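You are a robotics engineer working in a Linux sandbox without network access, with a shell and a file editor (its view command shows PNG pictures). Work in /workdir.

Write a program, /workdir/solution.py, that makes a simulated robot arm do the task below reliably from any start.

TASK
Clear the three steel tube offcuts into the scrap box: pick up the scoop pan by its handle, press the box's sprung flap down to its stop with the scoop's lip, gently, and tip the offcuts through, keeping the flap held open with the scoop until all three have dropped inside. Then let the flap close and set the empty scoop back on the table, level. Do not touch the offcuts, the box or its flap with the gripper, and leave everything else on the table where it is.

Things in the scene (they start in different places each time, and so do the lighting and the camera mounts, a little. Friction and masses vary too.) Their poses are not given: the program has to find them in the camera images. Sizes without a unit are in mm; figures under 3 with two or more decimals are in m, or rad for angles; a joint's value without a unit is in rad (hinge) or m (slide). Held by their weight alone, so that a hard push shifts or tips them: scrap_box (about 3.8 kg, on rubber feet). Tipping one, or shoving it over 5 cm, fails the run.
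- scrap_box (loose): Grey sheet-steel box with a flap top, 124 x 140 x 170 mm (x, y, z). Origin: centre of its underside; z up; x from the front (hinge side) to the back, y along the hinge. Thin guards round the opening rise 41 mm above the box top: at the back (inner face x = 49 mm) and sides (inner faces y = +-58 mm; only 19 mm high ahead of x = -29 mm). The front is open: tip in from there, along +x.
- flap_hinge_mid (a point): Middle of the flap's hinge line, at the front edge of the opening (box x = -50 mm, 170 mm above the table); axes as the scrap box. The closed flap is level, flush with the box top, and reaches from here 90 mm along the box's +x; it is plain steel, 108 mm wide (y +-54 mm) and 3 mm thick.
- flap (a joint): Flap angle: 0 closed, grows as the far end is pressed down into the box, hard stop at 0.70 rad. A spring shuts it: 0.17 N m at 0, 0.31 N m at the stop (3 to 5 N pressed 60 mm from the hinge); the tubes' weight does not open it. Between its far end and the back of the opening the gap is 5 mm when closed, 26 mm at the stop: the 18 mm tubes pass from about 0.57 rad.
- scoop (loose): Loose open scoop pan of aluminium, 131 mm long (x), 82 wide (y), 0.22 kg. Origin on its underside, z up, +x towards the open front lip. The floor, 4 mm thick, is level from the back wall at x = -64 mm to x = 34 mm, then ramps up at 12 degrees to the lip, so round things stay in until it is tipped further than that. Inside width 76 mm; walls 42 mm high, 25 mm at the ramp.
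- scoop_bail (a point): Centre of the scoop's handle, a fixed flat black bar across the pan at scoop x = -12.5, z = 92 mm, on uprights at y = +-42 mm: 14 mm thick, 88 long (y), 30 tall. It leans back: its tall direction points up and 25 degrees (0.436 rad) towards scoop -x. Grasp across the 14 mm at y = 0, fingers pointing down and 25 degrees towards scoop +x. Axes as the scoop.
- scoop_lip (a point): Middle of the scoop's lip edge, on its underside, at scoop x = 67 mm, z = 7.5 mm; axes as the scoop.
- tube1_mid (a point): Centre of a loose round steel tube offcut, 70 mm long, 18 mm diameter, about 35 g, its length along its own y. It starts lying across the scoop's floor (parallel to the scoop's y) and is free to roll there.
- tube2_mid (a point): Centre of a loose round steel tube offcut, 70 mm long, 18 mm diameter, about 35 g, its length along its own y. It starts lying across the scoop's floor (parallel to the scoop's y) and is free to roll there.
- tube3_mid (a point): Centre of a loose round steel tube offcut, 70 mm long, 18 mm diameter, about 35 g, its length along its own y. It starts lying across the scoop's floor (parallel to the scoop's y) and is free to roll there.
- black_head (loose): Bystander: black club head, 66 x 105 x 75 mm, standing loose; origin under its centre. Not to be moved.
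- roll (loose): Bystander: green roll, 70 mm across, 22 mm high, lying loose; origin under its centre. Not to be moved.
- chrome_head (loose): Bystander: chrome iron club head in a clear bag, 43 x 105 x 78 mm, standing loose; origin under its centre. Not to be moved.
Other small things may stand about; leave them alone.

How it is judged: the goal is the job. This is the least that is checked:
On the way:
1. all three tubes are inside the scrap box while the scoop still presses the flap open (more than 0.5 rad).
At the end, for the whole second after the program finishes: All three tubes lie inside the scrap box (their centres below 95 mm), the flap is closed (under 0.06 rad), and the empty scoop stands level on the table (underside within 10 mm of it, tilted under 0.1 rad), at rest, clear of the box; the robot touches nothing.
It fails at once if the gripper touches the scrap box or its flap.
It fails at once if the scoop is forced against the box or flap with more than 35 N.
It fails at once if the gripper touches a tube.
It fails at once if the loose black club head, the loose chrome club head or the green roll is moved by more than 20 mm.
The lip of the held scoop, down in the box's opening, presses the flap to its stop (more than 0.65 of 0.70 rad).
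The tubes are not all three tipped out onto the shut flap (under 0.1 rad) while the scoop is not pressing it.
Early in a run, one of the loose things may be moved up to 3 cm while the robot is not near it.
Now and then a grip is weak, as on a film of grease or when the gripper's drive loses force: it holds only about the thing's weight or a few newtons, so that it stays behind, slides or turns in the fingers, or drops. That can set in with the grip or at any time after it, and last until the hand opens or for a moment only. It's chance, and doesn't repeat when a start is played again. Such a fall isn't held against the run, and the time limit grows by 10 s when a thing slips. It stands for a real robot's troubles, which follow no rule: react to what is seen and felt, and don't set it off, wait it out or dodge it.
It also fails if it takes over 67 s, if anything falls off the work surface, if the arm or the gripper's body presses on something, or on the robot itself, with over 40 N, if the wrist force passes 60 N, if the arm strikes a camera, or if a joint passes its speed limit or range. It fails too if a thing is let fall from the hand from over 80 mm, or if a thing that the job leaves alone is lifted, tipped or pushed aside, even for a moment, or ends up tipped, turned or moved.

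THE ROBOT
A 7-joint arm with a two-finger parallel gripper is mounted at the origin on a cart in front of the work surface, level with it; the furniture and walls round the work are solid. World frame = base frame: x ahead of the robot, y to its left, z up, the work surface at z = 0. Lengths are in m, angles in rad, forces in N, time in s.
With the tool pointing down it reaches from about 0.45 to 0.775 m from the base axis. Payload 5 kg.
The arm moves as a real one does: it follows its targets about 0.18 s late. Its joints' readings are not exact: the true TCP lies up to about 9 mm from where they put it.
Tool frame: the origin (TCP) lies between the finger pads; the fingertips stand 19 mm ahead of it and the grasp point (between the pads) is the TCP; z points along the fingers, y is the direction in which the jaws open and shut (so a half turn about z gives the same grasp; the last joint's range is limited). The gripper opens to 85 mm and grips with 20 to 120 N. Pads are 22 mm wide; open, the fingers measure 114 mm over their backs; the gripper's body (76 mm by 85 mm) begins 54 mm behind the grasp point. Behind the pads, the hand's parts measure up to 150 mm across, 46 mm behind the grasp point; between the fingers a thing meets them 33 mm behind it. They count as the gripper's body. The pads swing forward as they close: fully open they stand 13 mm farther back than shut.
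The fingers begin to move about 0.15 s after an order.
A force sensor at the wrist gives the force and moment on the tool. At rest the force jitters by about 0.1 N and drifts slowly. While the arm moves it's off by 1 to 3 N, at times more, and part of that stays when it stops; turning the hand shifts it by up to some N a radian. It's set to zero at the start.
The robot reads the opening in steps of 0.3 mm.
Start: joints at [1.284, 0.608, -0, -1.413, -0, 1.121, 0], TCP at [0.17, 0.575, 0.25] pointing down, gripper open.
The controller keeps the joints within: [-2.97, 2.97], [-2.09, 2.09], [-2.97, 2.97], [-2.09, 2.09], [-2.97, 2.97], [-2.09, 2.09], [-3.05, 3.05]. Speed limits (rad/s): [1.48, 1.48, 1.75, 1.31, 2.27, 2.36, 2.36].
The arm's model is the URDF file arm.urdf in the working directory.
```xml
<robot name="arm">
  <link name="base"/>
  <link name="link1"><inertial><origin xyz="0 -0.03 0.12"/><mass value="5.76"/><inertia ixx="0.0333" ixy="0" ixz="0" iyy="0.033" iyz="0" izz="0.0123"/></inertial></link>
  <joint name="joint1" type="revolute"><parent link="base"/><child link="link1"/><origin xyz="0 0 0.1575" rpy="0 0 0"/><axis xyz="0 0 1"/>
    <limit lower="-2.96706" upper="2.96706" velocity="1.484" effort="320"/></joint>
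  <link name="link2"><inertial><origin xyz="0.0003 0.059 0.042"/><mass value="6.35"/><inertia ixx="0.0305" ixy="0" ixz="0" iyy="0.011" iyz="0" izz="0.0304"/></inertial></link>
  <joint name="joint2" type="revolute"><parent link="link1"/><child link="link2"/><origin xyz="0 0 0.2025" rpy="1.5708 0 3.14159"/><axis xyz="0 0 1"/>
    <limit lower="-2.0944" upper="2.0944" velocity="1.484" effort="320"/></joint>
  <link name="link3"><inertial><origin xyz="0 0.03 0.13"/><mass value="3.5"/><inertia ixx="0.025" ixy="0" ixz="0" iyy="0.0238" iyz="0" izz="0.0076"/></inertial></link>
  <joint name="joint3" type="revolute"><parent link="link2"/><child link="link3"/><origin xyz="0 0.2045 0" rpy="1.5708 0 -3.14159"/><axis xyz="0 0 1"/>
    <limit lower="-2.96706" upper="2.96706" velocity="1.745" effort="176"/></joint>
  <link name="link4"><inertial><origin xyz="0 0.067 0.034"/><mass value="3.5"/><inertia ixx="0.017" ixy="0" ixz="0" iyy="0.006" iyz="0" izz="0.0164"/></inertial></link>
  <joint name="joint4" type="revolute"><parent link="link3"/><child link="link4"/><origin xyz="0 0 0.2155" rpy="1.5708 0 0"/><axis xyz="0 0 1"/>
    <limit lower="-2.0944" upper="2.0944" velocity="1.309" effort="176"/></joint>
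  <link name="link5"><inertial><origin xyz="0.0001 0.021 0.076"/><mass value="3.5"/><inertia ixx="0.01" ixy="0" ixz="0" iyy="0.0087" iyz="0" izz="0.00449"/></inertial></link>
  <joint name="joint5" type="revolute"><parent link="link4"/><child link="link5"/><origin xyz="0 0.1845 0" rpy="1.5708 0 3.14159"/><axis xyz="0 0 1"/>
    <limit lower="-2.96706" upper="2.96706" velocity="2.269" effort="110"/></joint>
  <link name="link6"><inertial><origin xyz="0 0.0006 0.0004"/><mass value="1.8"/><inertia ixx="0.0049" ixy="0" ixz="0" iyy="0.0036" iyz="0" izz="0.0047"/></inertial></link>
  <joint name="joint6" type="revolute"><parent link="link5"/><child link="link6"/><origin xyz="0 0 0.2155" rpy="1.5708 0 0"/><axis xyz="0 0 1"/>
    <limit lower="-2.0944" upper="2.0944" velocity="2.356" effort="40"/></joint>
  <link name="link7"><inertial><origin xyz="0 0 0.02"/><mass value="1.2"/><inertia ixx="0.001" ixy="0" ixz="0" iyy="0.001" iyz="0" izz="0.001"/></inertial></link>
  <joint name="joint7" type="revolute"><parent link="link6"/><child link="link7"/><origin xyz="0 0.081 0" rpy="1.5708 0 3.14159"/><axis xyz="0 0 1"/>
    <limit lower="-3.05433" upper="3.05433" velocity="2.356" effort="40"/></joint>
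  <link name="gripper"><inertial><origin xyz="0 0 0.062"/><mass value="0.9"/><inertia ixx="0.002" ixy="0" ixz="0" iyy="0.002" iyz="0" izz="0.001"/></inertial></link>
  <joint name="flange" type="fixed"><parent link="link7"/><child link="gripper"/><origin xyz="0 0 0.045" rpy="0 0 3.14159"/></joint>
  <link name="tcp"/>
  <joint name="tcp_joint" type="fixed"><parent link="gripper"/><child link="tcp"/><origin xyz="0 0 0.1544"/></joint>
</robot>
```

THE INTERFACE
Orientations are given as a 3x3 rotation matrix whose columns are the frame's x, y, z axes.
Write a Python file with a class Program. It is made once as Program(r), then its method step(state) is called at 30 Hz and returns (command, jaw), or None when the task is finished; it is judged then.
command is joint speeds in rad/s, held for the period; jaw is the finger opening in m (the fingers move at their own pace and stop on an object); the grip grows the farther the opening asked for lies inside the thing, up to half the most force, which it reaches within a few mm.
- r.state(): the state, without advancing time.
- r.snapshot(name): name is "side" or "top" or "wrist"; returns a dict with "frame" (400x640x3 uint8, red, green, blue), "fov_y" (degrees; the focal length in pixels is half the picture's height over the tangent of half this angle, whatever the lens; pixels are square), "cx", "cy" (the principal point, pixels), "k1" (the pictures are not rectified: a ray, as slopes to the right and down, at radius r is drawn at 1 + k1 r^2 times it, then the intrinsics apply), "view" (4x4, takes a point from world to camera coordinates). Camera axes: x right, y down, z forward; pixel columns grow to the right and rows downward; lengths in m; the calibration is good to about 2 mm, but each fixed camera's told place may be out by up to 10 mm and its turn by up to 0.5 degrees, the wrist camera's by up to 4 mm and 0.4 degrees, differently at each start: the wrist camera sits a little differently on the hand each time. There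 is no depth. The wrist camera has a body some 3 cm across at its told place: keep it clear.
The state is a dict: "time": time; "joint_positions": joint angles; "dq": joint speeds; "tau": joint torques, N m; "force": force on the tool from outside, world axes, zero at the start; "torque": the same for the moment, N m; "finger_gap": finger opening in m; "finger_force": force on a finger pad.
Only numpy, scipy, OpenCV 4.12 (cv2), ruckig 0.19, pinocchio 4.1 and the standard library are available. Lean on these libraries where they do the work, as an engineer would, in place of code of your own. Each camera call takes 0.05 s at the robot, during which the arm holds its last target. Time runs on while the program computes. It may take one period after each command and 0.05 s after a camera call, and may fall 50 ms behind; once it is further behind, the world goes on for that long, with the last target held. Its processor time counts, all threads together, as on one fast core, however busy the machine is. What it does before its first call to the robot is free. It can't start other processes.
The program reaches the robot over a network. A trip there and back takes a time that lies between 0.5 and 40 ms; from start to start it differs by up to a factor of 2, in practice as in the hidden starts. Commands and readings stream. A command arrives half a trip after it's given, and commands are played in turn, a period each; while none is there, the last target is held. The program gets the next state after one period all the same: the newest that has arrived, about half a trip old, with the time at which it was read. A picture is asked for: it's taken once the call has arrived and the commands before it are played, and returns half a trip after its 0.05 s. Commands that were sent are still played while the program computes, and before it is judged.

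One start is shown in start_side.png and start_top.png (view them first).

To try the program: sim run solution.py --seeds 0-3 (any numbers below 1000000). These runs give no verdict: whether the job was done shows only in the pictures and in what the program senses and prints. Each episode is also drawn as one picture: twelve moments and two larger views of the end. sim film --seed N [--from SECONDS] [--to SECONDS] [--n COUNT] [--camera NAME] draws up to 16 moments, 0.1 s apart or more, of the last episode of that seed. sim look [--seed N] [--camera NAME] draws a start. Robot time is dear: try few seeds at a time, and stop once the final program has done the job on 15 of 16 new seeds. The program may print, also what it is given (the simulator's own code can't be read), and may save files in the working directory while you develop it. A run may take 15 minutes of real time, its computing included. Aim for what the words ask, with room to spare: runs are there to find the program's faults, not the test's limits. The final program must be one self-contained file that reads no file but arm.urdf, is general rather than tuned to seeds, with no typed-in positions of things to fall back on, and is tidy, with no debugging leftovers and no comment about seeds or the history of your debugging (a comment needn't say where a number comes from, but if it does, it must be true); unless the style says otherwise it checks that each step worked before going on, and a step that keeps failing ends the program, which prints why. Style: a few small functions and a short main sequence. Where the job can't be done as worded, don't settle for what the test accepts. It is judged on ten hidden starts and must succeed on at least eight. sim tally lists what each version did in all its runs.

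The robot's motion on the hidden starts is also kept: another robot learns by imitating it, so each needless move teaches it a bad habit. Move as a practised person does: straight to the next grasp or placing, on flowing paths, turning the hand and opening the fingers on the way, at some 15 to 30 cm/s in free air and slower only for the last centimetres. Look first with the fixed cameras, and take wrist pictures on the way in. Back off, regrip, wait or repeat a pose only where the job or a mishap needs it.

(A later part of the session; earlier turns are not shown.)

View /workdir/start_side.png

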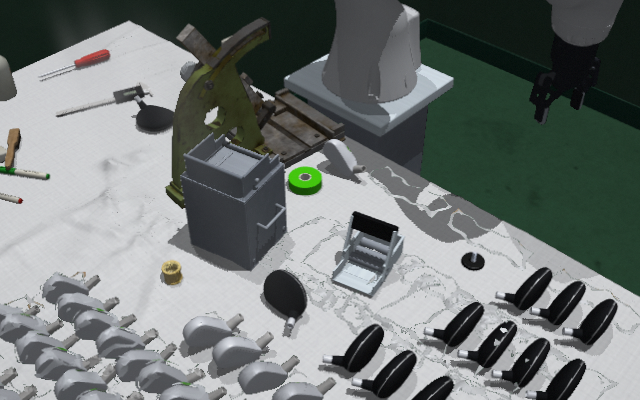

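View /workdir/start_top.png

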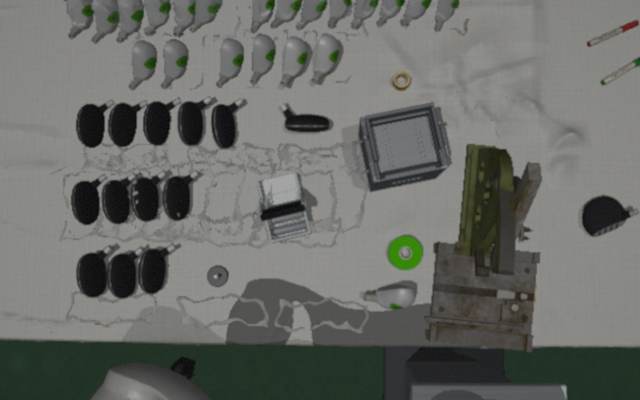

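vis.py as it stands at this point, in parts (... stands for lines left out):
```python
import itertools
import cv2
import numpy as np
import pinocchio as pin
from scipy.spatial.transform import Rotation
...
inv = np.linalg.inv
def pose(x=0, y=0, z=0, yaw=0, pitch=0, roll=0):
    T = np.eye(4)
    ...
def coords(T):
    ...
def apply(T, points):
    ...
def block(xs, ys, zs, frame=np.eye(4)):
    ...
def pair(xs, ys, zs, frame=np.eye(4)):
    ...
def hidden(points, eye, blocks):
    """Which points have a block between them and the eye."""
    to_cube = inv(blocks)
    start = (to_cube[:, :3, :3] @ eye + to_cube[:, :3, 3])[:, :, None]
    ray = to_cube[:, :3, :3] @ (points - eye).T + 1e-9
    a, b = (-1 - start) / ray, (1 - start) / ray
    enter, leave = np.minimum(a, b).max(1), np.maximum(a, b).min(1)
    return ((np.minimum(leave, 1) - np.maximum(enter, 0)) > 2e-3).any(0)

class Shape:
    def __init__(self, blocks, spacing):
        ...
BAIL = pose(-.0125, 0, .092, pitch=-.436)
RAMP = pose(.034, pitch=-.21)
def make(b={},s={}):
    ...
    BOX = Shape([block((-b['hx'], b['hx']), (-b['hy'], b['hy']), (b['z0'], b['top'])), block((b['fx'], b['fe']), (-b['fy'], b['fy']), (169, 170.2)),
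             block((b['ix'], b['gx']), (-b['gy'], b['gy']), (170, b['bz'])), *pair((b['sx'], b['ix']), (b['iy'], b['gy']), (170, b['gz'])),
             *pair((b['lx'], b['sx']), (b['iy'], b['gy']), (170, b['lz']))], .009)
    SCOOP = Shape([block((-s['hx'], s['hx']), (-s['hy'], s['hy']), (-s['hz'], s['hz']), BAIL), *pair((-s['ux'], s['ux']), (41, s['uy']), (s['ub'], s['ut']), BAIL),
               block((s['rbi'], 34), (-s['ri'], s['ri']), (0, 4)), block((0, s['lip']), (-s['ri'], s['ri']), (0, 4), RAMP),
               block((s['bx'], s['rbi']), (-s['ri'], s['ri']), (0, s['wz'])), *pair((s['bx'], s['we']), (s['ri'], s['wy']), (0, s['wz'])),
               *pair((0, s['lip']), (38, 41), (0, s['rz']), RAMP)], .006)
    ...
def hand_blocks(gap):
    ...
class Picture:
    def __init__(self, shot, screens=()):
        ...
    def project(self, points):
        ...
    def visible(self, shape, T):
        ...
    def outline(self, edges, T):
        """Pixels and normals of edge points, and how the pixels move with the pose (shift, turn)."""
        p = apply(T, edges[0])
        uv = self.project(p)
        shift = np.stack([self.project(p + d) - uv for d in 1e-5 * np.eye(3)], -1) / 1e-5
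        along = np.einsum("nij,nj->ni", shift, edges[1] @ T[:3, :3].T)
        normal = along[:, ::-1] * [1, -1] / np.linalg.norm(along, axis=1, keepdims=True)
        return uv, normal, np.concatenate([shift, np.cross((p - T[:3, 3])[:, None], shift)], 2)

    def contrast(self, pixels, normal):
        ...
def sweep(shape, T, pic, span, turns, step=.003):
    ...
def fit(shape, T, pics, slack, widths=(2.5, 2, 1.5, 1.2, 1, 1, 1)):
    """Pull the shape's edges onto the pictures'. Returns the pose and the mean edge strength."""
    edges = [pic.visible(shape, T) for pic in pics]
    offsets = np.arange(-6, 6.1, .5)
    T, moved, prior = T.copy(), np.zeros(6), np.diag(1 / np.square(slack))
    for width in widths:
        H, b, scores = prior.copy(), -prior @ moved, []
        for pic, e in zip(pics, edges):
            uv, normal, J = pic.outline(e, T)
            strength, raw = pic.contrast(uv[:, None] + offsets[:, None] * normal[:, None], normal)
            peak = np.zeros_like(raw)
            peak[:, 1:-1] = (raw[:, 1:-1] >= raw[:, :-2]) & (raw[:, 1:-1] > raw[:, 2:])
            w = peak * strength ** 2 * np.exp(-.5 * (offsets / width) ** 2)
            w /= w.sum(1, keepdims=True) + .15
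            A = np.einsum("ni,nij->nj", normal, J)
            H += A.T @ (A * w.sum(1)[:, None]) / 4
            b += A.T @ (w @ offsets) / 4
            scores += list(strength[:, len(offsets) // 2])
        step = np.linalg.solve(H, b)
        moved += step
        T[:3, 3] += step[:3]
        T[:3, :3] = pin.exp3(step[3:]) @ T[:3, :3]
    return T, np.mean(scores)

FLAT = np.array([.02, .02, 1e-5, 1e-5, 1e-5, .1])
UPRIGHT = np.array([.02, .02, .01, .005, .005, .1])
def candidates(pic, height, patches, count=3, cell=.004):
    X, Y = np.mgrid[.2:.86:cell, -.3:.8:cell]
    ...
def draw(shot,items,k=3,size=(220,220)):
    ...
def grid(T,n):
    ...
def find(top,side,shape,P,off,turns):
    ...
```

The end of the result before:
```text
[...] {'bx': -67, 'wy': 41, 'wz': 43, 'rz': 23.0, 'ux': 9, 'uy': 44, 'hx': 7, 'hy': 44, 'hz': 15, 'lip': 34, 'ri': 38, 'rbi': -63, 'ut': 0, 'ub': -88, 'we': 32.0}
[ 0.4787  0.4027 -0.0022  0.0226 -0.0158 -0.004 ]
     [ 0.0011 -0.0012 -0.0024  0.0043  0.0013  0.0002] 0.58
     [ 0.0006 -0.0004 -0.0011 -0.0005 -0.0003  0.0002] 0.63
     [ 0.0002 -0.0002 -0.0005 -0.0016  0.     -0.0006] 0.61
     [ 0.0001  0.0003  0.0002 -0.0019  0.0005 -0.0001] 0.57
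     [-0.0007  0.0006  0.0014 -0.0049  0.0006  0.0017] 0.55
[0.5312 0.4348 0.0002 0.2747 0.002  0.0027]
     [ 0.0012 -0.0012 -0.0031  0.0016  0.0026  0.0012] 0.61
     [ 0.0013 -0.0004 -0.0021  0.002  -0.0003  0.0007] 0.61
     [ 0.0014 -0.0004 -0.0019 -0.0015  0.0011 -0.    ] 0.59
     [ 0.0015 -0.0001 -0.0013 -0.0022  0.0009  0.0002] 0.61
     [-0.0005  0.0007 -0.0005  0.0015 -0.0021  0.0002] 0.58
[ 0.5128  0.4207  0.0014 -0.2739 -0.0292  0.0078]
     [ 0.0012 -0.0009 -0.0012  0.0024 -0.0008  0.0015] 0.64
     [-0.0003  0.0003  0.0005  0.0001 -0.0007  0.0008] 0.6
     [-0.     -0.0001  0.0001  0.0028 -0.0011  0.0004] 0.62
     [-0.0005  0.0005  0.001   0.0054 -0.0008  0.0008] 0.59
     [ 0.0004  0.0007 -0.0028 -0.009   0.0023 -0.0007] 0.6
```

```bash
cd /workdir; cat > solution.py <<'E'
"""Tip three tube offcuts from a scoop into a flap-top scrap box, then put the scoop back.

The scoop and the box are found by fitting block models to picture edges: roughly in the
fixed cameras, closely in the wrist camera while moving. The flap's stop and the table are felt.
"""
import itertools
from math import comb

import cv2
import numpy as np
import pinocchio as pin
from numpy.linalg import inv, norm

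cv2.setNumThreads(1)

# ---------------------------------------------------------------- geometry


def pose(x=0, y=0, z=0, yaw=0, pitch=0, roll=0):
    T = np.eye(4)
    T[:3, :3] = pin.rpy.rpyToMatrix(roll, pitch, yaw)
    T[:3, 3] = x, y, z
    return T


def coords(T):
    """The arguments of pose() that give T."""
    return np.r_[T[:3, 3], pin.rpy.matrixToRpy(T[:3, :3])[::-1]]


def apply(T, points):
    return points @ T[:3, :3].T + T[:3, 3]


def bezier(poses, s):
    n = len(poses) - 1
    return pose(*sum(comb(n, i) * s ** i * (1 - s) ** (n - i) * coords(T) for i, T in enumerate(poses)))


def block(xs, ys, zs, frame=np.eye(4)):
    """A cuboid between bounds in mm, as the map onto it from the cube [-1, 1]^3."""
    low, high = np.sort([xs, ys, zs]).T / 1000
    return frame @ pose(*(low + high) / 2) @ np.diag(np.r_[(high - low) / 2, 1])


def pair(xs, ys, zs, frame=np.eye(4)):
    """A block and its mirror image in y."""
    return [block(xs, side * np.array(ys), zs, frame) for side in (1, -1)]


def hidden(points, eye, blocks):
    """Which points have a block between them and the eye."""
    to_cube = inv(blocks)
    start = (to_cube[:, :3, :3] @ eye + to_cube[:, :3, 3])[:, :, None]
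    ray = to_cube[:, :3, :3] @ (points - eye).T + 1e-9
    a, b = (-1 - start) / ray, (1 - start) / ray
    enter, leave = np.minimum(a, b).max(1), np.maximum(a, b).min(1)
    return (np.minimum(leave, 1) - np.maximum(enter, 0) > 2e-3).any(0)


class Shape:
    """A solid made of blocks, with points and tangents along its outside edges."""

    def __init__(self, blocks, spacing):
        self.blocks = np.array(blocks)
        to_cube, points, tangents = inv(self.blocks), [], []
        for B, axis, a, b in itertools.product(blocks, range(3), (-1, 1), (-1, 1)):
            half = norm(B[:3, :3], axis=0)
            along, u, v = np.roll(B[:3, :3] / half, -axis, 1).T
            n = int(2 * half[axis] / spacing)
            p = apply(B, np.roll(np.c_[np.linspace(-1, 1, 2 * n + 1)[1::2], [a] * n, [b] * n], axis, 1))
            solid = sum((abs(to_cube[:, :3, :3] @ (p + 1e-4 * d).T + to_cube[:, :3, 3:]).max(1) < 1).any(0)
                        for d in (u + v, u - v, v - u, -u - v))
            points += list(p[solid == 1])
            tangents += [along] * (solid == 1).sum()
        self.points, self.tangents = np.array(points), np.array(tangents)


BAIL = pose(-.0125, 0, .092, pitch=-.436)
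RAMP = pose(.034, pitch=-.21)
LIP = pose(.067, 0, .0075)
HINGE = pose(-.05, 0, .17)
FLAP_STOP = .70
# The hand frame lies at the TCP and has the axes of a rightly held scoop.
HAND_TO_TCP = pose(pitch=-.436) @ pose(yaw=np.pi / 2, roll=np.pi)
RIGHT_HOLD = pose(*-BAIL[:3, 3])

BOX = Shape([block((-62, 62), (-70, 70), (2, 170)), block((-45.5, 40), (-54, 54), (169, 170.2)),
             block((49, 55), (-62, 62), (170, 214)), *pair((-29, 49), (58, 62), (170, 211)),
             *pair((-55, -29), (58, 62), (170, 189))], spacing=.009)
SCOOP = Shape([block((-6.7, 6.7), (-44, 44), (-15, 15), BAIL), *pair((-9, 9), (41, 44), (-88, 0), BAIL),
               block((-63, 34), (-38, 38), (0, 4)), block((0, 34), (-38, 38), (0, 4), RAMP),
               block((-67, -63), (-38, 38), (0, 43)), *pair((-67, 32), (38, 41), (0, 43)),
               *pair((0, 34), (38, 41), (0, 23), RAMP)], spacing=.006)


def gripper_blocks(gap):
    """What the gripper hides from a camera, in the TCP frame."""
    g = 500 * gap
    return np.array([block((-38, 38), (-45, 45), (-150, -58)), *pair((-14, 14), (g - 3, g + 16), (-25, 21)),
                     *pair((-17, 17), (g - 3, g + 45), (-90, -20))])


# ---------------------------------------------------------------- vision

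# How far a fit may be expected to shift (x, y, z) and turn (about x, y, z).
ON_TABLE = np.array([.02, .02, 1e-5, 1e-5, 1e-5, .1])
UPRIGHT = np.array([.02, .02, .01, .005, .005, .1])
LOOSE = np.array([.01, .01, .01, .1, .1, .1])
# Looks from above: height, then nested rectangles (half x, half y, weight of their brightness).
BOX_TOP = .175, [(.085, .09, .4), (.062, .07, -1), (.042, .052, .6)]
BAIL_TOP = .092, [(.026, .058, 1), (.012, .044, -1)]
MATCH = .4


class Picture:
    def __init__(self, shot, screens=()):
        self.view, self.screens = shot["view"], list(screens)
        self.eye = inv(self.view)[:3, 3]
        self.focal = shot["frame"].shape[0] / 2 / np.tan(np.radians(shot["fov_y"]) / 2)
        self.centre, self.k1 = np.array([shot["cx"], shot["cy"]]), shot["k1"]
        self.shade = cv2.log(cv2.cvtColor(shot["frame"], cv2.COLOR_RGB2GRAY).astype("f4") + 25)
        smooth = cv2.GaussianBlur(self.shade, (0, 0), .8)
        self.slope = cv2.merge([cv2.Sobel(smooth, -1, *order, scale=1 / 8) for order in ((1, 0), (0, 1))])

    def project(self, points):
        p = apply(self.view, points)
        ray = p[..., :2] / p[..., 2:]
        return self.focal * ray * (1 + self.k1 * (ray ** 2).sum(-1, keepdims=True)) + self.centre

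    def visible(self, shape, T):
        """The shape's edge points and tangents that are in sight when it is at T."""
        p = apply(T, shape.points)
        seen = ~hidden(p, self.eye, np.array([*T @ shape.blocks, *self.screens]))
        seen &= (abs(self.project(p) - self.centre) < self.centre - 10).all(1)
        return shape.points[seen], shape.tangents[seen]

    def outline(self, edges, T):
        """Pixels and normals of edge points, and how the pixels move as T shifts and turns."""
        p = apply(T, edges[0])
        pixels = self.project(p)
        shift = np.stack([self.project(p + d) - pixels for d in 1e-5 * np.eye(3)], -1) / 1e-5
        along = np.einsum("nij,nj->ni", shift, edges[1] @ T[:3, :3].T)
        normal = along[:, ::-1] * [1, -1] / norm(along, axis=1, keepdims=True)
        return pixels, normal, np.concatenate([shift, np.cross((p - T[:3, 3])[:, None], shift)], 2)

    def contrast(self, pixels, normal):
        """Strength, 0 to 1, of an edge with each row's normal at that row's pixels."""
        g = cv2.remap(self.slope, pixels.astype("f4"), None, cv2.INTER_LINEAR)
        nx, ny = normal.astype("f4").T[:, :, None]
        across = np.maximum(abs(g[..., 0] * nx + g[..., 1] * ny) - abs(g[..., 0] * ny - g[..., 1] * nx), 0)
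        return across / (across + .03)


def fit(shape, T, pic, slack):
    """Pull the shape's edges onto the picture's. Returns the pose and the mean edge strength."""
    edges = pic.visible(shape, T)
    if len(edges[0]) < 30:
        return T, 0
    offsets = np.arange(-6, 6.1, .5)
    T, moved, prior = T.copy(), np.zeros(6), np.diag(4 / slack ** 2)
    for width in (2.5, 2.5, 2, 2, 1.5, 1.5, 1.2, 1, 1, 1, 1, 1):
        pixels, normal, J = pic.outline(edges, T)
        strength = pic.contrast(pixels[:, None] + offsets[:, None] * normal[:, None], normal)
        peak = strength >= cv2.dilate(strength, np.ones((1, 3)))
        w = peak * strength ** 2 * np.exp(-.5 * (offsets / width) ** 2)
        w /= w.sum(1, keepdims=True) + .15
        A = np.einsum("ni,nij->nj", normal, J)
        step = np.linalg.solve(A.T @ (A * w.sum(1)[:, None]) + prior, A.T @ (w @ offsets) - prior @ moved)
        moved += step
        T[:3, 3] += step[:3]
        T[:3, :3] = pin.exp3(step[3:]) @ T[:3, :3]
    return T, strength[:, len(offsets) // 2].mean()


def search(shape, T, pic, span, turn, slack):
    """Fit the shape, starting from the best match within a level shift `span` and a `turn` of T."""
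    edges = [e[::2] for e in pic.visible(shape, T)]
    if len(edges[0]) < 15:
        return T, 0
    shifts = np.array(list(itertools.product(np.arange(-span, span + 1e-6, .003), repeat=2)), "f4")
    starts = []
    for yaw in np.arange(-turn, turn + 1e-6, .05):
        U = T @ pose(yaw=yaw)
        pixels, normal, J = pic.outline(edges, U)
        pixels = pixels.astype("f4")[:, None] + shifts @ J[:, :, :2].transpose(0, 2, 1).astype("f4")
        score = pic.contrast(pixels, normal).mean(0)
        starts.append((score.max(), pose(*shifts[score.argmax()]) @ U))
    return fit(shape, max(starts, key=lambda start: start[0])[1], pic, slack)


def candidates(top, height, rectangles, count=3, cell=.004):
    """The places within the arm's reach that look most like the given rectangles from above."""
    X, Y = np.mgrid[.1:.8:cell, -.5:.8:cell]
    plan = cv2.remap(top.shade, top.project(np.dstack([X, Y, 0 * X + height])).astype("f4"), None,
                     cv2.INTER_LINEAR, borderMode=cv2.BORDER_REPLICATE)
    half = int(np.hypot(*rectangles[0][:2]) / cell)
    a, b = np.mgrid[-half:half + 1, -half:half + 1] * cell
    yaws, scores = np.radians(np.arange(-45, 46, 9)), []
    for yaw in yaws:
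        u, v = abs(a * np.cos(yaw) + b * np.sin(yaw)), abs(b * np.cos(yaw) - a * np.sin(yaw))
        zone = sum((u < x) & (v < y) for x, y, _ in rectangles)
        kernel = sum(w * (zone == i) / (zone == i).sum() for i, (_, _, w) in enumerate(rectangles, 1))
        scores.append(cv2.filter2D(plan, -1, kernel.astype("f4")))
    scores = np.array(scores)
    best = scores.max(0) * (np.hypot(X, Y) > .45) * (np.hypot(X, Y) < .775)
    for _ in range(count):
        i, j = np.unravel_index(best.argmax(), best.shape)
        yield pose(X[i, j], Y[i, j], yaw=yaws[scores[:, i, j].argmax()])
        best[np.hypot(X - X[i, j], Y - Y[i, j]) < .05] = 0


def locate(name, shape, looks, top, side):
    """A standing thing's pose: the mean of what the two fixed cameras make of it."""
    found = []
    for guess in candidates(top, *looks):
        A, a = search(shape, guess, top, .021, .15, ON_TABLE)
        B, b = search(shape, A, side, .03, 0, ON_TABLE)
        found.append(((a + b) / 2, bezier([A, B], .5)))
    score, T = max(found, key=lambda f: f[0])
    if score < MATCH:
        raise Failure(f"the {name} is not seen standing within reach")
    return T


# ---------------------------------------------------------------- arm

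DT = 1 / 30
OPEN, SHUT = .05, 0.
MODEL = pin.buildModelFromUrdf("arm.urdf")
DATA, TCP = MODEL.createData(), MODEL.getFrameId("tcp")
JOINT_LIMIT = MODEL.upperPositionLimit - .03


class Failure(Exception):
    pass


def hand_at(q):
    pin.framesForwardKinematics(MODEL, DATA, q)
    return DATA.oMf[TCP].homogeneous @ inv(HAND_TO_TCP)


def joints_for(hand, q, rounds=3):
    """Damped least-squares inverse kinematics from q, with a weak pull to an upright elbow."""
    for _ in range(rounds):
        now = hand_at(q)
        J = pin.computeFrameJacobian(MODEL, DATA, q, TCP, pin.LOCAL_WORLD_ALIGNED)
        error = np.r_[hand[:3, 3] - now[:3, 3], pin.log3(hand[:3, :3] @ now[:3, :3].T)]
        pull = -.01 * q * np.eye(7)[2]
        dq = pull + J.T @ np.linalg.solve(J @ J.T + 1e-4 * np.eye(6), error - J @ pull)
        q = np.clip(q + dq * min(1, .2 / abs(dq).max()), -JOINT_LIMIT, JOINT_LIMIT)
    return q


def pouring(tilt, reach, gap):
    """The lip in the box frame: the scoop tilted, its heel `reach` past the hinge, its floor `gap` above."""
    return HINGE @ pose(pitch=tilt) @ pose(reach - RAMP[0, 3], 0, gap) @ LIP


def pour_path(s, tilt):
    """Roll the scoop over the hinge from level to `tilt`, ending with the flap just short of its stop."""
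    reach = .036 - .012 * s
    end_gap = max(.024 * np.tan(tilt - FLAP_STOP), .0578 * np.tan(tilt - FLAP_STOP) - .0075) + .004
    return pouring(s * tilt, reach, .008 + (end_gap - .008) * s ** 2)


# ---------------------------------------------------------------- the job


class Program:
    def __init__(self, r):
        self.r = r
        self.state = r.state()
        self.q = self.state["joint_positions"].copy()
        self.jaw = OPEN
        self.hold = RIGHT_HOLD
        self.script = self.main()

    def step(self, state):
        self.state = state
        try:
            return next(self.script, None)
        except Failure as why:
            print("Stopped:", why)
            return None

    def main(self):
        self.camera_to_hand = self.r.snapshot("wrist")["view"] @ hand_at(self.q)
        top, side = Picture(self.r.snapshot("top")), Picture(self.r.snapshot("side"))
        self.scoop = locate("scoop", SCOOP, BAIL_TOP, top, side)
        self.box = locate("scrap box", BOX, BOX_TOP, top, side)
        yield from self.pick_up()
        yield from self.carry()
        yield from self.pour()
        yield from self.put_down()

    # -- moving

    def command(self, q):
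        speeds, self.q = (q - self.q) / DT, q
        return speeds, self.jaw

    def wait(self, seconds):
        for _ in range(round(seconds / DT)):
            yield self.command(self.q)

    def lip(self):
        return hand_at(self.q) @ self.hold @ LIP

    def follow(self, path, seconds, looks=()):
        """Move the lip along path(0..1). Looks (share of the path, function) may shift it on the way."""
        def hand(u):
            return coords(path(u * u * (3 - 2 * u)) @ inv(self.hold @ LIP))

        u, looks = 0, list(looks)
        behind = np.tile(coords(hand_at(self.q)) - hand(0), (2, 1))
        while u < 1 or abs(behind[1, :3]).max() > 5e-4:
            if looks and u >= looks[0][0]:
                before = hand(u)
                looks.pop(0)[1]()
                behind += before - hand(u)
            behind += .25 * np.array([-behind[0], behind[0] - behind[1]])
            du = min(DT / seconds, 1 - u)
            q = joints_for(pose(*hand(u + du) + behind[1]), self.q)
            share = 1 / max(1, (abs(q - self.q) / (.8 * DT * MODEL.velocityLimit)).max())
            u += share * du
            yield self.command(self.q + share * (q - self.q))

    def glide(self, points, seconds, looks=()):
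        """Follow a Bezier curve from here through the lip poses that points() gives."""
        start = hand_at(self.q)
        yield from self.follow(lambda s: bezier([start @ self.hold @ LIP, *points()], s), seconds, looks)

    def press(self, direction, speed, travel, force):
        """Creep on until the opposing force has grown by `force`, and stay there. False if it never does."""
        start, base = hand_at(self.q), self.state["force"]
        for d in np.arange(0, travel, speed * DT):
            if (base - self.state["force"]) @ direction > force:
                touch = self.state["joint_positions"]
                for share in (.5, 1):
                    yield self.command(self.q + share * (touch - self.q))
                return True
            yield self.command(joints_for(pose(*d * direction) @ start, self.q))
        return False

    # -- looking

    def wrist_picture(self):
        shot = self.r.snapshot("wrist")
        hand = inv(shot["view"]) @ self.camera_to_hand
        return Picture(shot, hand @ HAND_TO_TCP @ gripper_blocks(self.state["finger_gap"])), hand

    def look_at_scoop(self):
        T, score = search(SCOOP, self.scoop, self.wrist_picture()[0], .045, .15, UPRIGHT)
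        if score > MATCH:
            self.scoop = pose(*coords(T)[:4])

    def look_at_hold(self):
        pic, hand = self.wrist_picture()
        T, score = fit(SCOOP, hand @ self.hold, pic, LOOSE)
        self.hold = inv(hand) @ T
        pic.screens += list(T @ SCOOP.blocks)
        return pic

    def look_at_box(self):
        T, score = search(BOX, self.box, self.look_at_hold(), .03, .05, UPRIGHT)
        if score > MATCH:
            self.box = pose(*coords(T)[:4])

    # -- steps

    def pick_up(self):
        def points():
            return [self.scoop @ pose(*back * BAIL[:3, 2]) @ LIP for back in (.19, .11, 0)]

        yield from self.glide(points, 2.6, [(u, self.look_at_scoop) for u in (.45, .62, .78)])
        yield from self.wait(.15)
        self.jaw = SHUT
        yield from self.wait(.1)
        T, score = search(BOX, self.box, Picture(self.r.snapshot("top")), .048, .15, ON_TABLE)
        if score > MATCH:
            self.box = T
        yield from self.wait(.5)
        self.look_at_hold()
        self.home = self.lip()

    def carry(self):
        def points():
            over = self.box @ pour_path(0, 1)
            nose_up = pose(pitch=-.1)
            return [pose(z=.2) @ self.home @ nose_up, pose(z=.32) @ self.home @ nose_up,
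                    pose(z=.1) @ over @ nose_up, pose(z=.06) @ over @ nose_up, over @ pose(pitch=-.04)]

        yield from self.glide(points, 3, [(.15, self.look_at_hold), (.55, self.look_at_box), (.72, self.look_at_box)])

    def steepest_tilt(self):
        for tilt in np.radians(np.arange(55, 42, -1.)):
            hand = self.box @ pour_path(1, tilt) @ inv(self.hold @ LIP)
            q = joints_for(hand, self.q, rounds=20)
            if norm(hand_at(q) - hand) < 1e-3 and q[3] < -.3 and abs(q[5]) < JOINT_LIMIT[5] - .03:
                return tilt
        raise Failure("the scrap box is too far away to tip the scoop into")

    def pour(self):
        tilt = self.steepest_tilt()
        yield from self.follow(lambda s: self.box @ pour_path(s, tilt), 2.4)
        into_flap = -(self.box @ pose(pitch=FLAP_STOP))[:3, 2]
        yield from self.press(into_flap, .006, .012, 5)
        yield from self.wait(.8)
        self.look_at_hold()

    def put_down(self):
        out = pose(z=.12) @ self.lip() @ pose(pitch=-.5)
        yield from self.glide(lambda: [out, pose(z=.1) @ self.box @ pour_path(0, 1), pose(z=.32) @ self.home,
                                       pose(z=.2) @ self.home, pose(z=.004) @ self.home], 3.2)
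        yield from self.press(np.array([0, 0, -1]), .012, .012, 3)
        self.jaw = OPEN
        yield from self.wait(.5)
        away = pose(*.09 * (self.home @ BAIL)[:3, 2]) @ self.lip()
        yield from self.glide(lambda: [away], .7)
E
cat > tail.py <<'E'


# ======== development logging
import pickle as _pk, time as _tm, sys as _sys
_P = Program
_LOG = dict(steps=[], shots=[], fits=[])
_fit = fit
def fit(shape, T, pic, slack):
    R = _fit(shape, T, pic, slack)
    _LOG['fits'].append(dict(shot=len(_LOG['shots'])-1, shape='box' if shape is BOX else 'scoop', T0=T, T=R[0], score=R[1], screens=pic.screens, view=pic.view))
    return R
class _R:
    def __init__(s, r, p): s.r = r; s.p = p
    def state(s): return s.r.state()
    def snapshot(s, n):
        a = s.r.snapshot(n); _LOG['shots'].append(dict(a, name=n, t=s.p.state['time'])); return a
class Program(_P):
    def __init__(s, r):
        _P.__init__(s, _R(r, s)); s.tag = _tm.time_ns() % 10**8; s.last = None; print('log', s.tag)
    def step(s, st):
        c = _tm.process_time()
        try: out = _P.step(s, st)
        except Exception:
            import traceback; print(traceback.format_exc()); out = None
        g = s.script; names = []
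        while g is not None and getattr(g, 'gi_frame', None): names.append(g.gi_code.co_name); g = g.gi_yieldfrom
        ph = '/'.join(names[1:])
        _LOG['steps'].append(dict(st, q=s.q.copy(), jaw=s.jaw, phase=ph, hold=s.hold, box=getattr(s, 'box', None), scoop=getattr(s, 'scoop', None), cpu=_tm.process_time()-c))
        if out is None or len(_LOG['steps']) % 150 == 0 and False:
            _LOG['c2h'] = s.camera_to_hand
            _pk.dump(_LOG, open(f'data/r{s.tag}.pkl', 'wb'))
        return out
E
cat > off.py <<'E'
# kinematic dry run against stored pictures: joint speeds, clearances
from solution import *
import solution as S, sys
np.set_printoptions(precision=3,suppress=True,linewidth=200)
Q0=np.array([1.284, 0.608, -0, -1.413, -0, 1.121, 0])
class R:
    def state(s): return dict(joint_positions=Q0,force=np.zeros(3),finger_gap=.014,time=0)
def dist(points,blocks):
    out=9
    for B in blocks:
        h=norm(B[:3,:3],axis=0);l=(points-B[:3,3])@(B[:3,:3]/h);out=min(out,norm(np.maximum(abs(l)-h,0),axis=1).min())
    return out
GUARD=np.array([*BOX.blocks[2:],block((-62,62),(56,70),(0,170)),block((-62,62),(-70,-56),(0,170)),block((-62,-50),(-70,70),(0,170)),block((45,62),(-70,70),(0,170)),block((-35,35),(70,95),(95,125))])
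rng=np.random.default_rng(0)
for k in range(14):
    p=Program(R());p.scoop=pose(rng.uniform(.42,.56),rng.uniform(.365,.45),0,rng.uniform(-.42,.42));p.box=pose(rng.uniform(.54,.66),rng.uniform(.12,.23),0,rng.uniform(-.3,.3))
    if k==0:p.scoop=pose(.55,.365,0,-.4);p.box=pose(.57,.22,0,.3)
    if k==1:p.scoop=pose(.42,.37,0,.42);p.box=pose(.54,.13,0,.2)
    if k==2:p.box=pose(.655,.21,0,.3)
    p.look_at_scoop=p.look_at_hold=p.look_at_box=lambda:None
    S.search=lambda *a:(None,0);S.Picture=lambda *a:None;p.r.snapshot=lambda n:None
    print(coords(p.scoop)[[0,1,3]],coords(p.box)[[0,1,3]])
    for name in('pick_up','carry','pour','put_down'):
        V=[];H=[];Q=[]
        for v,j in getattr(p,name)(): V.append(v);H.append(hand_at(p.q));Q.append(p.q)
        H=np.array(H);sp=norm(np.diff(H[:,:3,3],axis=0),axis=1)*30
        c=[dist(apply(inv(p.box)@h@p.hold,SCOOP.points),GUARD) for h in H]
        cg=[dist(apply(inv(p.box)@h@p.hold,SCOOP.points),GUARD[[0,1,2,3,4,9]]) for h in H]
        print(f'   {name:9} t={len(V)/30:.1f} vmax={sp.max():.2f} len={sp.sum()/30:.2f} jv={(abs(np.array(V))/MODEL.velocityLimit).max():.2f} lim={(JOINT_LIMIT-abs(np.array(Q))).min():.2f} clr={min(c)*1e3:.0f} guard={min(cg)*1e3:.0f} zmax={H[:,2,3].max():.3f}',p.q,np.degrees(coords(H[-1])[4]).round())
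E
python off.py
```

```text
[ 0.55   0.365 -0.4  ] [0.57 0.22 0.3 ]
   pick_up   t=3.4 vmax=0.33 len=0.49 jv=0.17 lim=0.51 clr=0 guard=3 zmax=0.254 [ 0.884  0.871 -0.172 -1.508 -0.457  0.651 -0.038] 0.0
   carry     t=3.0 vmax=0.26 len=0.43 jv=0.53 lim=0.08 clr=0 guard=0 zmax=0.346 [ 0.37   0.258  0.034 -1.988 -0.133  0.425 -1.362] -2.0
   pour      t=5.2 vmax=0.05 len=0.10 jv=0.63 lim=0.08 clr=2 guard=14 zmax=0.271 [ 0.351  1.089  0.011 -0.665  0.021  1.911 -1.51 ] 55.0
   put_down  t=5.4 vmax=0.25 len=0.58 jv=0.67 lim=0.15 clr=0 guard=0 zmax=0.362 [ 0.882  0.72  -0.077 -1.546 -0.515  0.792  0.007] 0.0
[0.42 0.37 0.42] [0.54 0.13 0.2 ]
   pick_up   t=3.4 vmax=0.27 len=0.42 jv=0.54 lim=0.00 clr=124 guard=124 zmax=0.254 [ 0.972  0.641 -0.195 -2.019 -0.565  0.106 -0.601] 0.0
   carry     t=3.0 vmax=0.26 len=0.48 jv=0.39 lim=0.00 clr=8 guard=8 zmax=0.351 [ 0.356  0.137 -0.108 -2.064 -0.025  0.392 -1.498] -7.0
   pour      t=5.2 vmax=0.13 len=0.12 jv=0.54 lim=0.00 clr=0 guard=0 zmax=0.301 [ 0.232  0.917 -0.008 -0.995  0.019  1.753 -1.547] 55.0
   put_down  t=5.4 vmax=0.25 len=0.67 jv=0.57 lim=0.00 clr=2 guard=5 zmax=0.362 [ 0.923  0.411 -0.088 -2.064 -0.569  0.265 -0.617] -2.0
[0.54  0.368 0.193] [0.655 0.21  0.3  ]
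   pick_up   t=3.4 vmax=0.34 len=0.49 jv=0.34 lim=0.26 clr=49 guard=49 zmax=0.254 [ 0.781  0.769 -0.118 -1.718 -0.446  0.303 -0.648] 0.0
   carry     t=3.0 vmax=0.26 len=0.44 jv=0.31 lim=0.29 clr=5 guard=13 zmax=0.346 [ 0.266  0.411  0.061 -1.77  -0.068  0.486 -1.503] -2.0
   pour      t=5.2 vmax=0.04 len=0.08 jv=0.65 lim=0.10 clr=0 guard=14 zmax=0.271 [ 0.307  1.168  0.008 -0.446 -0.004  1.894 -1.559] 46.0
   put_down  t=5.4 vmax=0.25 len=0.59 jv=0.77 lim=0.17 clr=0 guard=10 zmax=0.360 [ 0.817  0.58  -0.112 -1.812 -0.411  0.406 -0.678] 0.0
[ 0.462  0.401 -0.396] [0.555 0.194 0.088]
   pick_up   t=3.4 vmax=0.24 len=0.40 jv=0.16 lim=0.43 clr=72 guard=72 zmax=0.254 [ 1.045  0.819 -0.172 -1.618 -0.495  0.664  0.145] 0.0
   carry     t=3.0 vmax=0.26 len=0.46 jv=0.40 lim=0.03 clr=5 guard=12 zmax=0.346 [ 0.512  0.227 -0.066 -2.029 -0.339  0.459 -0.936] -2.0
   pour      t=5.2 vmax=0.05 len=0.10 jv=0.57 lim=0.04 clr=2 guard=14 zmax=0.271 [ 0.278  0.999  0.015 -0.84   0.09   1.817 -1.37 ] 55.0
   put_down  t=5.4 vmax=0.25 len=0.63 jv=0.60 lim=0.25 clr=2 guard=9 zmax=0.362 [ 1.01   0.672 -0.029 -1.636 -0.568  0.834  0.201] 0.0
[0.506 0.398 0.418] [0.658 0.195 0.09 ]
   pick_up   t=3.4 vmax=0.31 len=0.46 jv=0.40 lim=0.20 clr=108 guard=108 zmax=0.254 [ 0.778  0.741 -0.066 -1.775 -0.404  0.229 -0.874] 0.0
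   carry     t=3.0 vmax=0.26 len=0.47 jv=0.32 lim=0.26 clr=5 guard=12 zmax=0.346 [ 0.393  0.418 -0.036 -1.76  -0.224  0.515 -1.128] -2.0
   pour      t=5.2 vmax=0.04 len=0.08 jv=0.63 lim=0.13 clr=0 guard=14 zmax=0.271 [ 0.26   1.15   0.017 -0.482  0.051  1.871 -1.385] 46.0
   put_down  t=5.4 vmax=0.25 len=0.63 jv=0.74 lim=0.19 clr=0 guard=8 zmax=0.360 [ 0.797  0.543 -0.057 -1.875 -0.349  0.329 -0.926] 0.0
[ 0.516  0.398 -0.307] [ 0.627  0.178 -0.114]
   pick_up   t=3.4 vmax=0.29 len=0.45 jv=0.17 lim=0.48 clr=85 guard=94 zmax=0.254 [ 0.953  0.852 -0.165 -1.545 -0.48   0.626 -0.035] 0.0
   carry     t=3.0 vmax=0.26 len=0.47 jv=0.29 lim=0.25 clr=5 guard=12 zmax=0.346 [ 0.469  0.378 -0.049 -1.819 -0.417  0.57  -0.718] -2.0
   pour      t=5.2 vmax=0.05 len=0.10 jv=0.64 lim=0.07 clr=0 guard=14 zmax=0.271 [ 0.2    1.166  0.032 -0.499  0.134  1.939 -1.219] 53.0
   put_down  t=5.4 vmax=0.25 len=0.64 jv=0.72 lim=0.13 clr=0 guard=9 zmax=0.362 [ 0.938  0.699 -0.053 -1.585 -0.547  0.773  0.016] 0.0
[0.488 0.441 0.365] [ 0.583  0.183 -0.107]
   pick_up   t=3.4 vmax=0.27 len=0.42 jv=0.34 lim=0.27 clr=131 guard=131 zmax=0.254 [ 0.888  0.771 -0.089 -1.712 -0.46   0.299 -0.682] 0.0
   carry     t=3.0 vmax=0.26 len=0.48 jv=0.32 lim=0.14 clr=5 guard=11 zmax=0.346 [ 0.567  0.304 -0.104 -1.927 -0.438  0.55  -0.656] -2.0
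   pour      t=5.2 vmax=0.05 len=0.10 jv=0.57 lim=0.14 clr=2 guard=14 zmax=0.271 [ 0.213  1.053  0.024 -0.736  0.151  1.849 -1.228] 55.0
   put_down  t=5.4 vmax=0.25 len=0.66 jv=0.61 lim=0.22 clr=2 guard=5 zmax=0.362 [ 0.89   0.579 -0.044 -1.808 -0.464  0.405 -0.681] 0.0
[ 0.503  0.394 -0.091] [0.647 0.145 0.074]
   pick_up   t=3.4 vmax=0.29 len=0.44 jv=0.25 lim=0.34 clr=131 guard=131 zmax=0.254 [ 0.946  0.796 -0.165 -1.668 -0.522  0.475 -0.192] 0.0
   carry     t=3.0 vmax=0.26 len=0.50 jv=0.40 lim=0.23 clr=5 guard=11 zmax=0.346 [ 0.288  0.367 -0.01  -1.835 -0.196  0.48  -1.212] -2.0
   pour      t=5.2 vmax=0.05 len=0.09 jv=0.66 lim=0.07 clr=0 guard=14 zmax=0.271 [ 0.194  1.166  0.015 -0.477  0.043  1.932 -1.435] 50.0
   put_down  t=5.4 vmax=0.25 len=0.67 jv=0.76 lim=0.13 clr=0 guard=6 zmax=0.361 [ 0.932  0.622 -0.063 -1.73  -0.576  0.617 -0.149] 0.0
[0.432 0.436 0.241] [ 0.569  0.216 -0.265]
   pick_up   t=3.4 vmax=0.22 len=0.37 jv=0.37 lim=0.19 clr=113 guard=121 zmax=0.254 [ 1.046  0.73  -0.157 -1.811 -0.58   0.319 -0.338] 0.0
   carry     t=3.0 vmax=0.26 len=0.46 jv=0.33 lim=0.21 clr=5 guard=13 zmax=0.346 [ 0.7    0.355 -0.111 -1.855 -0.52   0.682 -0.338] -2.0
   pour      t=5.2 vmax=0.05 len=0.10 jv=0.50 lim=0.21 clr=2 guard=14 zmax=0.271 [ 0.227  1.     0.034 -0.836  0.225  1.764 -1.063] 55.0
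   put_down  t=5.4 vmax=0.25 len=0.65 jv=0.52 lim=0.18 clr=2 guard=8 zmax=0.362 [ 1.012  0.536 -0.045 -1.888 -0.622  0.465 -0.31 ] 0.0
[ 0.467  0.378 -0.042] [ 0.636  0.145 -0.269]
   pick_up   t=3.4 vmax=0.27 len=0.42 jv=0.33 lim=0.22 clr=122 guard=148 zmax=0.254 [ 0.993  0.738 -0.187 -1.8   -0.581  0.4   -0.144] 0.0
   carry     t=3.0 vmax=0.26 len=0.48 jv=0.32 lim=0.25 clr=5 guard=13 zmax=0.346 [ 0.487  0.403 -0.095 -1.783 -0.444  0.624 -0.576] -2.0
   pour      t=5.2 vmax=0.05 len=0.10 jv=0.64 lim=0.07 clr=1 guard=14 zmax=0.271 [ 0.127  1.175  0.034 -0.489  0.179  1.941 -1.129] 54.0
   put_down  t=5.4 vmax=0.25 len=0.67 jv=0.71 lim=0.13 clr=1 guard=9 zmax=0.362 [ 0.946  0.551 -0.044 -1.86  -0.646  0.565 -0.094] 0.0
[ 0.477  0.382 -0.344] [0.61  0.153 0.103]
   pick_up   t=3.4 vmax=0.27 len=0.42 jv=0.20 lim=0.38 clr=106 guard=108 zmax=0.254 [ 1.007  0.801 -0.179 -1.66  -0.513  0.602  0.078] 0.0
   carry     t=3.0 vmax=0.26 len=0.49 jv=0.49 lim=0.13 clr=5 guard=12 zmax=0.346 [ 0.331  0.298 -0.027 -1.934 -0.196  0.45  -1.21 ] -2.0
   pour      t=5.2 vmax=0.05 len=0.10 jv=0.67 lim=0.03 clr=2 guard=14 zmax=0.271 [ 0.214  1.159  0.013 -0.529  0.052  1.975 -1.444] 55.0
   put_down  t=5.4 vmax=0.25 len=0.66 jv=0.75 lim=0.09 clr=2 guard=8 zmax=0.362 [ 0.972  0.644 -0.038 -1.688 -0.584  0.771  0.133] 0.0
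[ 0.448  0.445 -0.113] [0.553 0.189 0.256]
   pick_up   t=3.4 vmax=0.22 len=0.37 jv=0.20 lim=0.39 clr=129 guard=129 zmax=0.254 [ 1.077  0.807 -0.156 -1.641 -0.534  0.557 -0.04 ] 0.0
   carry     t=3.0 vmax=0.27 len=0.51 jv=0.52 lim=0.00 clr=5 guard=11 zmax=0.346 [ 0.419  0.204 -0.059 -2.06  -0.094  0.406 -1.385] -2.0
   pour      t=5.2 vmax=0.05 len=0.10 jv=0.58 lim=0.00 clr=2 guard=14 zmax=0.271 [ 0.314  0.998  0.001 -0.841  0.029  1.826 -1.512] 55.0
   put_down  t=5.4 vmax=0.25 len=0.67 jv=0.61 lim=0.24 clr=2 guard=6 zmax=0.362 [ 1.054  0.645 -0.035 -1.687 -0.593  0.71   0.006] 0.0
[ 0.482  0.446 -0.   ] [0.591 0.188 0.297]
   pick_up   t=3.4 vmax=0.25 len=0.40 jv=0.21 lim=0.40 clr=135 guard=135 zmax=0.254 [ 1.005  0.819 -0.143 -1.613 -0.516  0.5   -0.22 ] 0.0
   carry     t=3.0 vmax=0.27 len=0.51 jv=0.52 lim=0.10 clr=5 guard=11 zmax=0.346 [ 0.306  0.276  0.008 -1.964 -0.024  0.426 -1.535] -2.0
   pour      t=5.2 vmax=0.05 len=0.10 jv=0.66 lim=0.07 clr=2 guard=14 zmax=0.271 [ 0.305  1.128  0.002 -0.59   0.003  1.948 -1.561] 55.0
   put_down  t=5.4 vmax=0.26 len=0.67 jv=0.72 lim=0.12 clr=2 guard=6 zmax=0.362 [ 1.006  0.65  -0.064 -1.678 -0.553  0.63  -0.19 ] 0.0
[0.553 0.404 0.216] [0.6   0.178 0.171]
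   pick_up   t=3.4 vmax=0.33 len=0.49 jv=0.27 lim=0.35 clr=90 guard=90 zmax=0.254 [ 0.789  0.816 -0.092 -1.613 -0.422  0.362 -0.679] 0.0
   carry     t=3.0 vmax=0.26 len=0.47 jv=0.31 lim=0.12 clr=5 guard=12 zmax=0.346 [ 0.351  0.29  -0.012 -1.944 -0.172  0.443 -1.264] -2.0
   pour      t=5.2 vmax=0.05 len=0.10 jv=0.67 lim=0.05 clr=2 guard=14 zmax=0.271 [ 0.263  1.147  0.011 -0.551  0.042  1.965 -1.466] 55.0
   put_down  t=5.4 vmax=0.25 len=0.63 jv=0.72 lim=0.10 clr=2 guard=7 zmax=0.362 [ 0.816  0.632 -0.077 -1.711 -0.409  0.455 -0.687] 0.0
```

```bash
cd /workdir; python - <<'E'
s=open('solution.py').read()
a=s.index("def joints_for");b=s.index("def pouring")
s=s[:a]+'''def joints_for(hand, q, rounds=3):
    """Damped least-squares inverse kinematics from q. At a joint's limit the hand's tilt gives way."""
    weight = np.array([1, 1, 1, .1, .1, .1])
    for _ in range(rounds):
        now = hand_at(q)
        error = weight * np.r_[hand[:3, 3] - now[:3, 3], pin.log3(hand[:3, :3] @ now[:3, :3].T)]
        J = weight[:, None] * pin.computeFrameJacobian(MODEL, DATA, q, TCP, pin.LOCAL_WORLD_ALIGNED)
        upright_elbow = -.01 * q * np.eye(7)[2]
        bounds = np.maximum(-JOINT_LIMIT - q, -.2), np.minimum(JOINT_LIMIT - q, .2)
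        q = q + lsq_linear(np.r_[J, .002 * np.eye(7)], np.r_[error, .002 * upright_elbow], bounds, "bvls").x
    return q


'''+s[b:]
s=s.replace("from numpy.linalg import inv, norm\n","from numpy.linalg import inv, norm\nfrom scipy.optimize import lsq_linear\n")
s=s.replace("upperPositionLimit - .03","upperPositionLimit - .025")
s=s.replace("pouring(s * tilt,","pouring(s * tilt - (1 - s) * .03,").replace("over @ pose(pitch=-.04)]","over]")
s=s.replace("[out, pose(z=.1) @ self.box @ pour_path(0, 1), pose(z=.32)","[out, pose(z=.13) @ self.box @ pour_path(0, 1), pose(z=.30)").replace("pose(z=.12) @ self.lip() @ pose(pitch=-.5)","pose(z=.15) @ self.lip() @ pose(pitch=-.55)")
open('solution.py','w').write(s)
E
python off.py | head -30; cat solution.py tail.py > dev.py; sim run dev.py --seeds 0-1
```

```text
[ 0.55   0.365 -0.4  ] [0.57 0.22 0.3 ]
   pick_up   t=3.4 vmax=0.33 len=0.49 jv=0.17 lim=0.51 clr=0 guard=3 zmax=0.254 [ 0.884  0.871 -0.172 -1.508 -0.457  0.651 -0.038] 0.0
   carry     t=3.0 vmax=0.26 len=0.42 jv=0.53 lim=0.08 clr=0 guard=0 zmax=0.346 [ 0.368  0.257  0.035 -1.976 -0.125  0.447 -1.37 ] -2.0
   pour      t=5.2 vmax=0.06 len=0.10 jv=0.65 lim=0.09 clr=2 guard=14 zmax=0.271 [ 0.351  1.089  0.011 -0.665  0.021  1.911 -1.511] 55.0
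   put_down  t=5.4 vmax=0.24 len=0.60 jv=0.68 lim=0.16 clr=0 guard=0 zmax=0.375 [ 0.879  0.72  -0.072 -1.546 -0.519  0.793  0.01 ] 0.0
[0.42 0.37 0.42] [0.54 0.13 0.2 ]
   pick_up   t=3.4 vmax=0.27 len=0.42 jv=0.54 lim=0.00 clr=124 guard=124 zmax=0.254 [ 0.974  0.641 -0.197 -2.019 -0.555  0.105 -0.611] 0.0
   carry     t=3.0 vmax=0.26 len=0.49 jv=0.39 lim=0.00 clr=8 guard=11 zmax=0.347 [ 0.369  0.165 -0.124 -2.069 -0.005  0.505 -1.516] 2.0
   pour      t=5.2 vmax=0.06 len=0.10 jv=0.56 lim=0.00 clr=2 guard=14 zmax=0.271 [ 0.233  0.917 -0.01  -0.995  0.021  1.753 -1.547] 55.0
   put_down  t=5.4 vmax=0.25 len=0.68 jv=0.56 lim=0.00 clr=2 guard=11 zmax=0.375 [ 0.869  0.422 -0.024 -2.069 -0.533  0.336 -0.66 ] 2.0
[0.54  0.368 0.193] [0.655 0.21  0.3  ]
   pick_up   t=3.4 vmax=0.34 len=0.49 jv=0.34 lim=0.26 clr=49 guard=49 zmax=0.254 [ 0.781  0.769 -0.118 -1.718 -0.446  0.303 -0.648] 0.0
   carry     t=3.0 vmax=0.26 len=0.43 jv=0.32 lim=0.29 clr=8 guard=13 zmax=0.346 [ 0.264  0.411  0.064 -1.758 -0.067  0.508 -1.504] -2.0
   pour      t=5.2 vmax=0.04 len=0.08 jv=0.67 lim=0.11 clr=0 guard=14 zmax=0.271 [ 0.307  1.168  0.009 -0.446 -0.004  1.894 -1.559] 46.0
   put_down  t=5.4 vmax=0.24 len=0.61 jv=0.78 lim=0.18 clr=0 guard=13 zmax=0.373 [ 0.815  0.579 -0.109 -1.812 -0.415  0.407 -0.674] 0.0
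[ 0.462  0.401 -0.396] [0.555 0.194 0.088]
   pick_up   t=3.4 vmax=0.24 len=0.40 jv=0.16 lim=0.44 clr=72 guard=72 zmax=0.254 [ 1.045  0.819 -0.172 -1.618 -0.495  0.664  0.145] 0.0
   carry     t=3.0 vmax=0.26 len=0.46 jv=0.39 lim=0.04 clr=8 guard=13 zmax=0.346 [ 0.505  0.226 -0.061 -2.018 -0.319  0.479 -0.959] -2.0
   pour      t=5.2 vmax=0.06 len=0.10 jv=0.58 lim=0.05 clr=2 guard=14 zmax=0.271 [ 0.278  0.999  0.015 -0.84   0.09   1.817 -1.37 ] 55.0
   put_down  t=5.4 vmax=0.25 len=0.65 jv=0.60 lim=0.25 clr=2 guard=13 zmax=0.375 [ 1.006  0.672 -0.023 -1.636 -0.572  0.836  0.204] 0.0
[0.506 0.398 0.418] [0.658 0.195 0.09 ]
   pick_up   t=3.4 vmax=0.31 len=0.46 jv=0.40 lim=0.20 clr=108 guard=108 zmax=0.254 [ 0.778  0.741 -0.066 -1.775 -0.404  0.229 -0.874] 0.0
   carry     t=3.0 vmax=0.26 len=0.46 jv=0.32 lim=0.27 clr=8 guard=13 zmax=0.346 [ 0.385  0.417 -0.027 -1.747 -0.216  0.536 -1.137] -2.0
   pour      t=5.2 vmax=0.04 len=0.08 jv=0.64 lim=0.14 clr=0 guard=14 zmax=0.271 [ 0.26   1.15   0.018 -0.482  0.05   1.871 -1.385] 46.0
   put_down  t=5.4 vmax=0.25 len=0.65 jv=0.75 lim=0.19 clr=0 guard=12 zmax=0.373 [ 0.795  0.543 -0.054 -1.875 -0.353  0.33  -0.922] 0.0
[ 0.516  0.398 -0.307] [ 0.627  0.178 -0.114]
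   pick_up   t=3.4 vmax=0.29 len=0.45 jv=0.17 lim=0.49 clr=85 guard=94 zmax=0.254 [ 0.953  0.852 -0.165 -1.545 -0.48   0.626 -0.035] 0.0
   carry     t=3.0 vmax=0.26 len=0.46 jv=0.28 lim=0.25 clr=8 guard=13 zmax=0.346 [ 0.458  0.377 -0.038 -1.808 -0.402  0.588 -0.737] -2.0
   pour      t=5.2 vmax=0.05 len=0.10 jv=0.66 lim=0.07 clr=0 guard=14 zmax=0.271 [ 0.2    1.166  0.032 -0.499  0.134  1.939 -1.219] 53.0
   put_down  t=5.4 vmax=0.25 len=0.66 jv=0.72 lim=0.13 clr=0 guard=13 zmax=0.374 [ 0.935  0.699 -0.048 -1.585 -0.551  0.774  0.019] 0.0
seed 0: ran (18.32 s, 0.14 s of it while the program computed)
  peaks (forces smoothed over 0.04 s; joint_speed as a share of its limit): {'wrist_N': 11.03, 'joint_speed': 0.64}
  printed:
    log 13842635
seed 1: ran (18.19 s, 0.16 s of it while the program computed)
  peaks (forces smoothed over 0.04 s; joint_speed as a share of its limit): {'wrist_N': 22.24, 'joint_speed': 0.76}
  printed:
    log 30273004
seed 0 drawn, picture: /workdir/pics/film_17_0.png
seed 1 drawn, picture: /workdir/pics/film_17_1.png
2 run
Exception ignored on flushing sys.stdout:
BrokenPipeError: [Errno 32] Broken pipe
```

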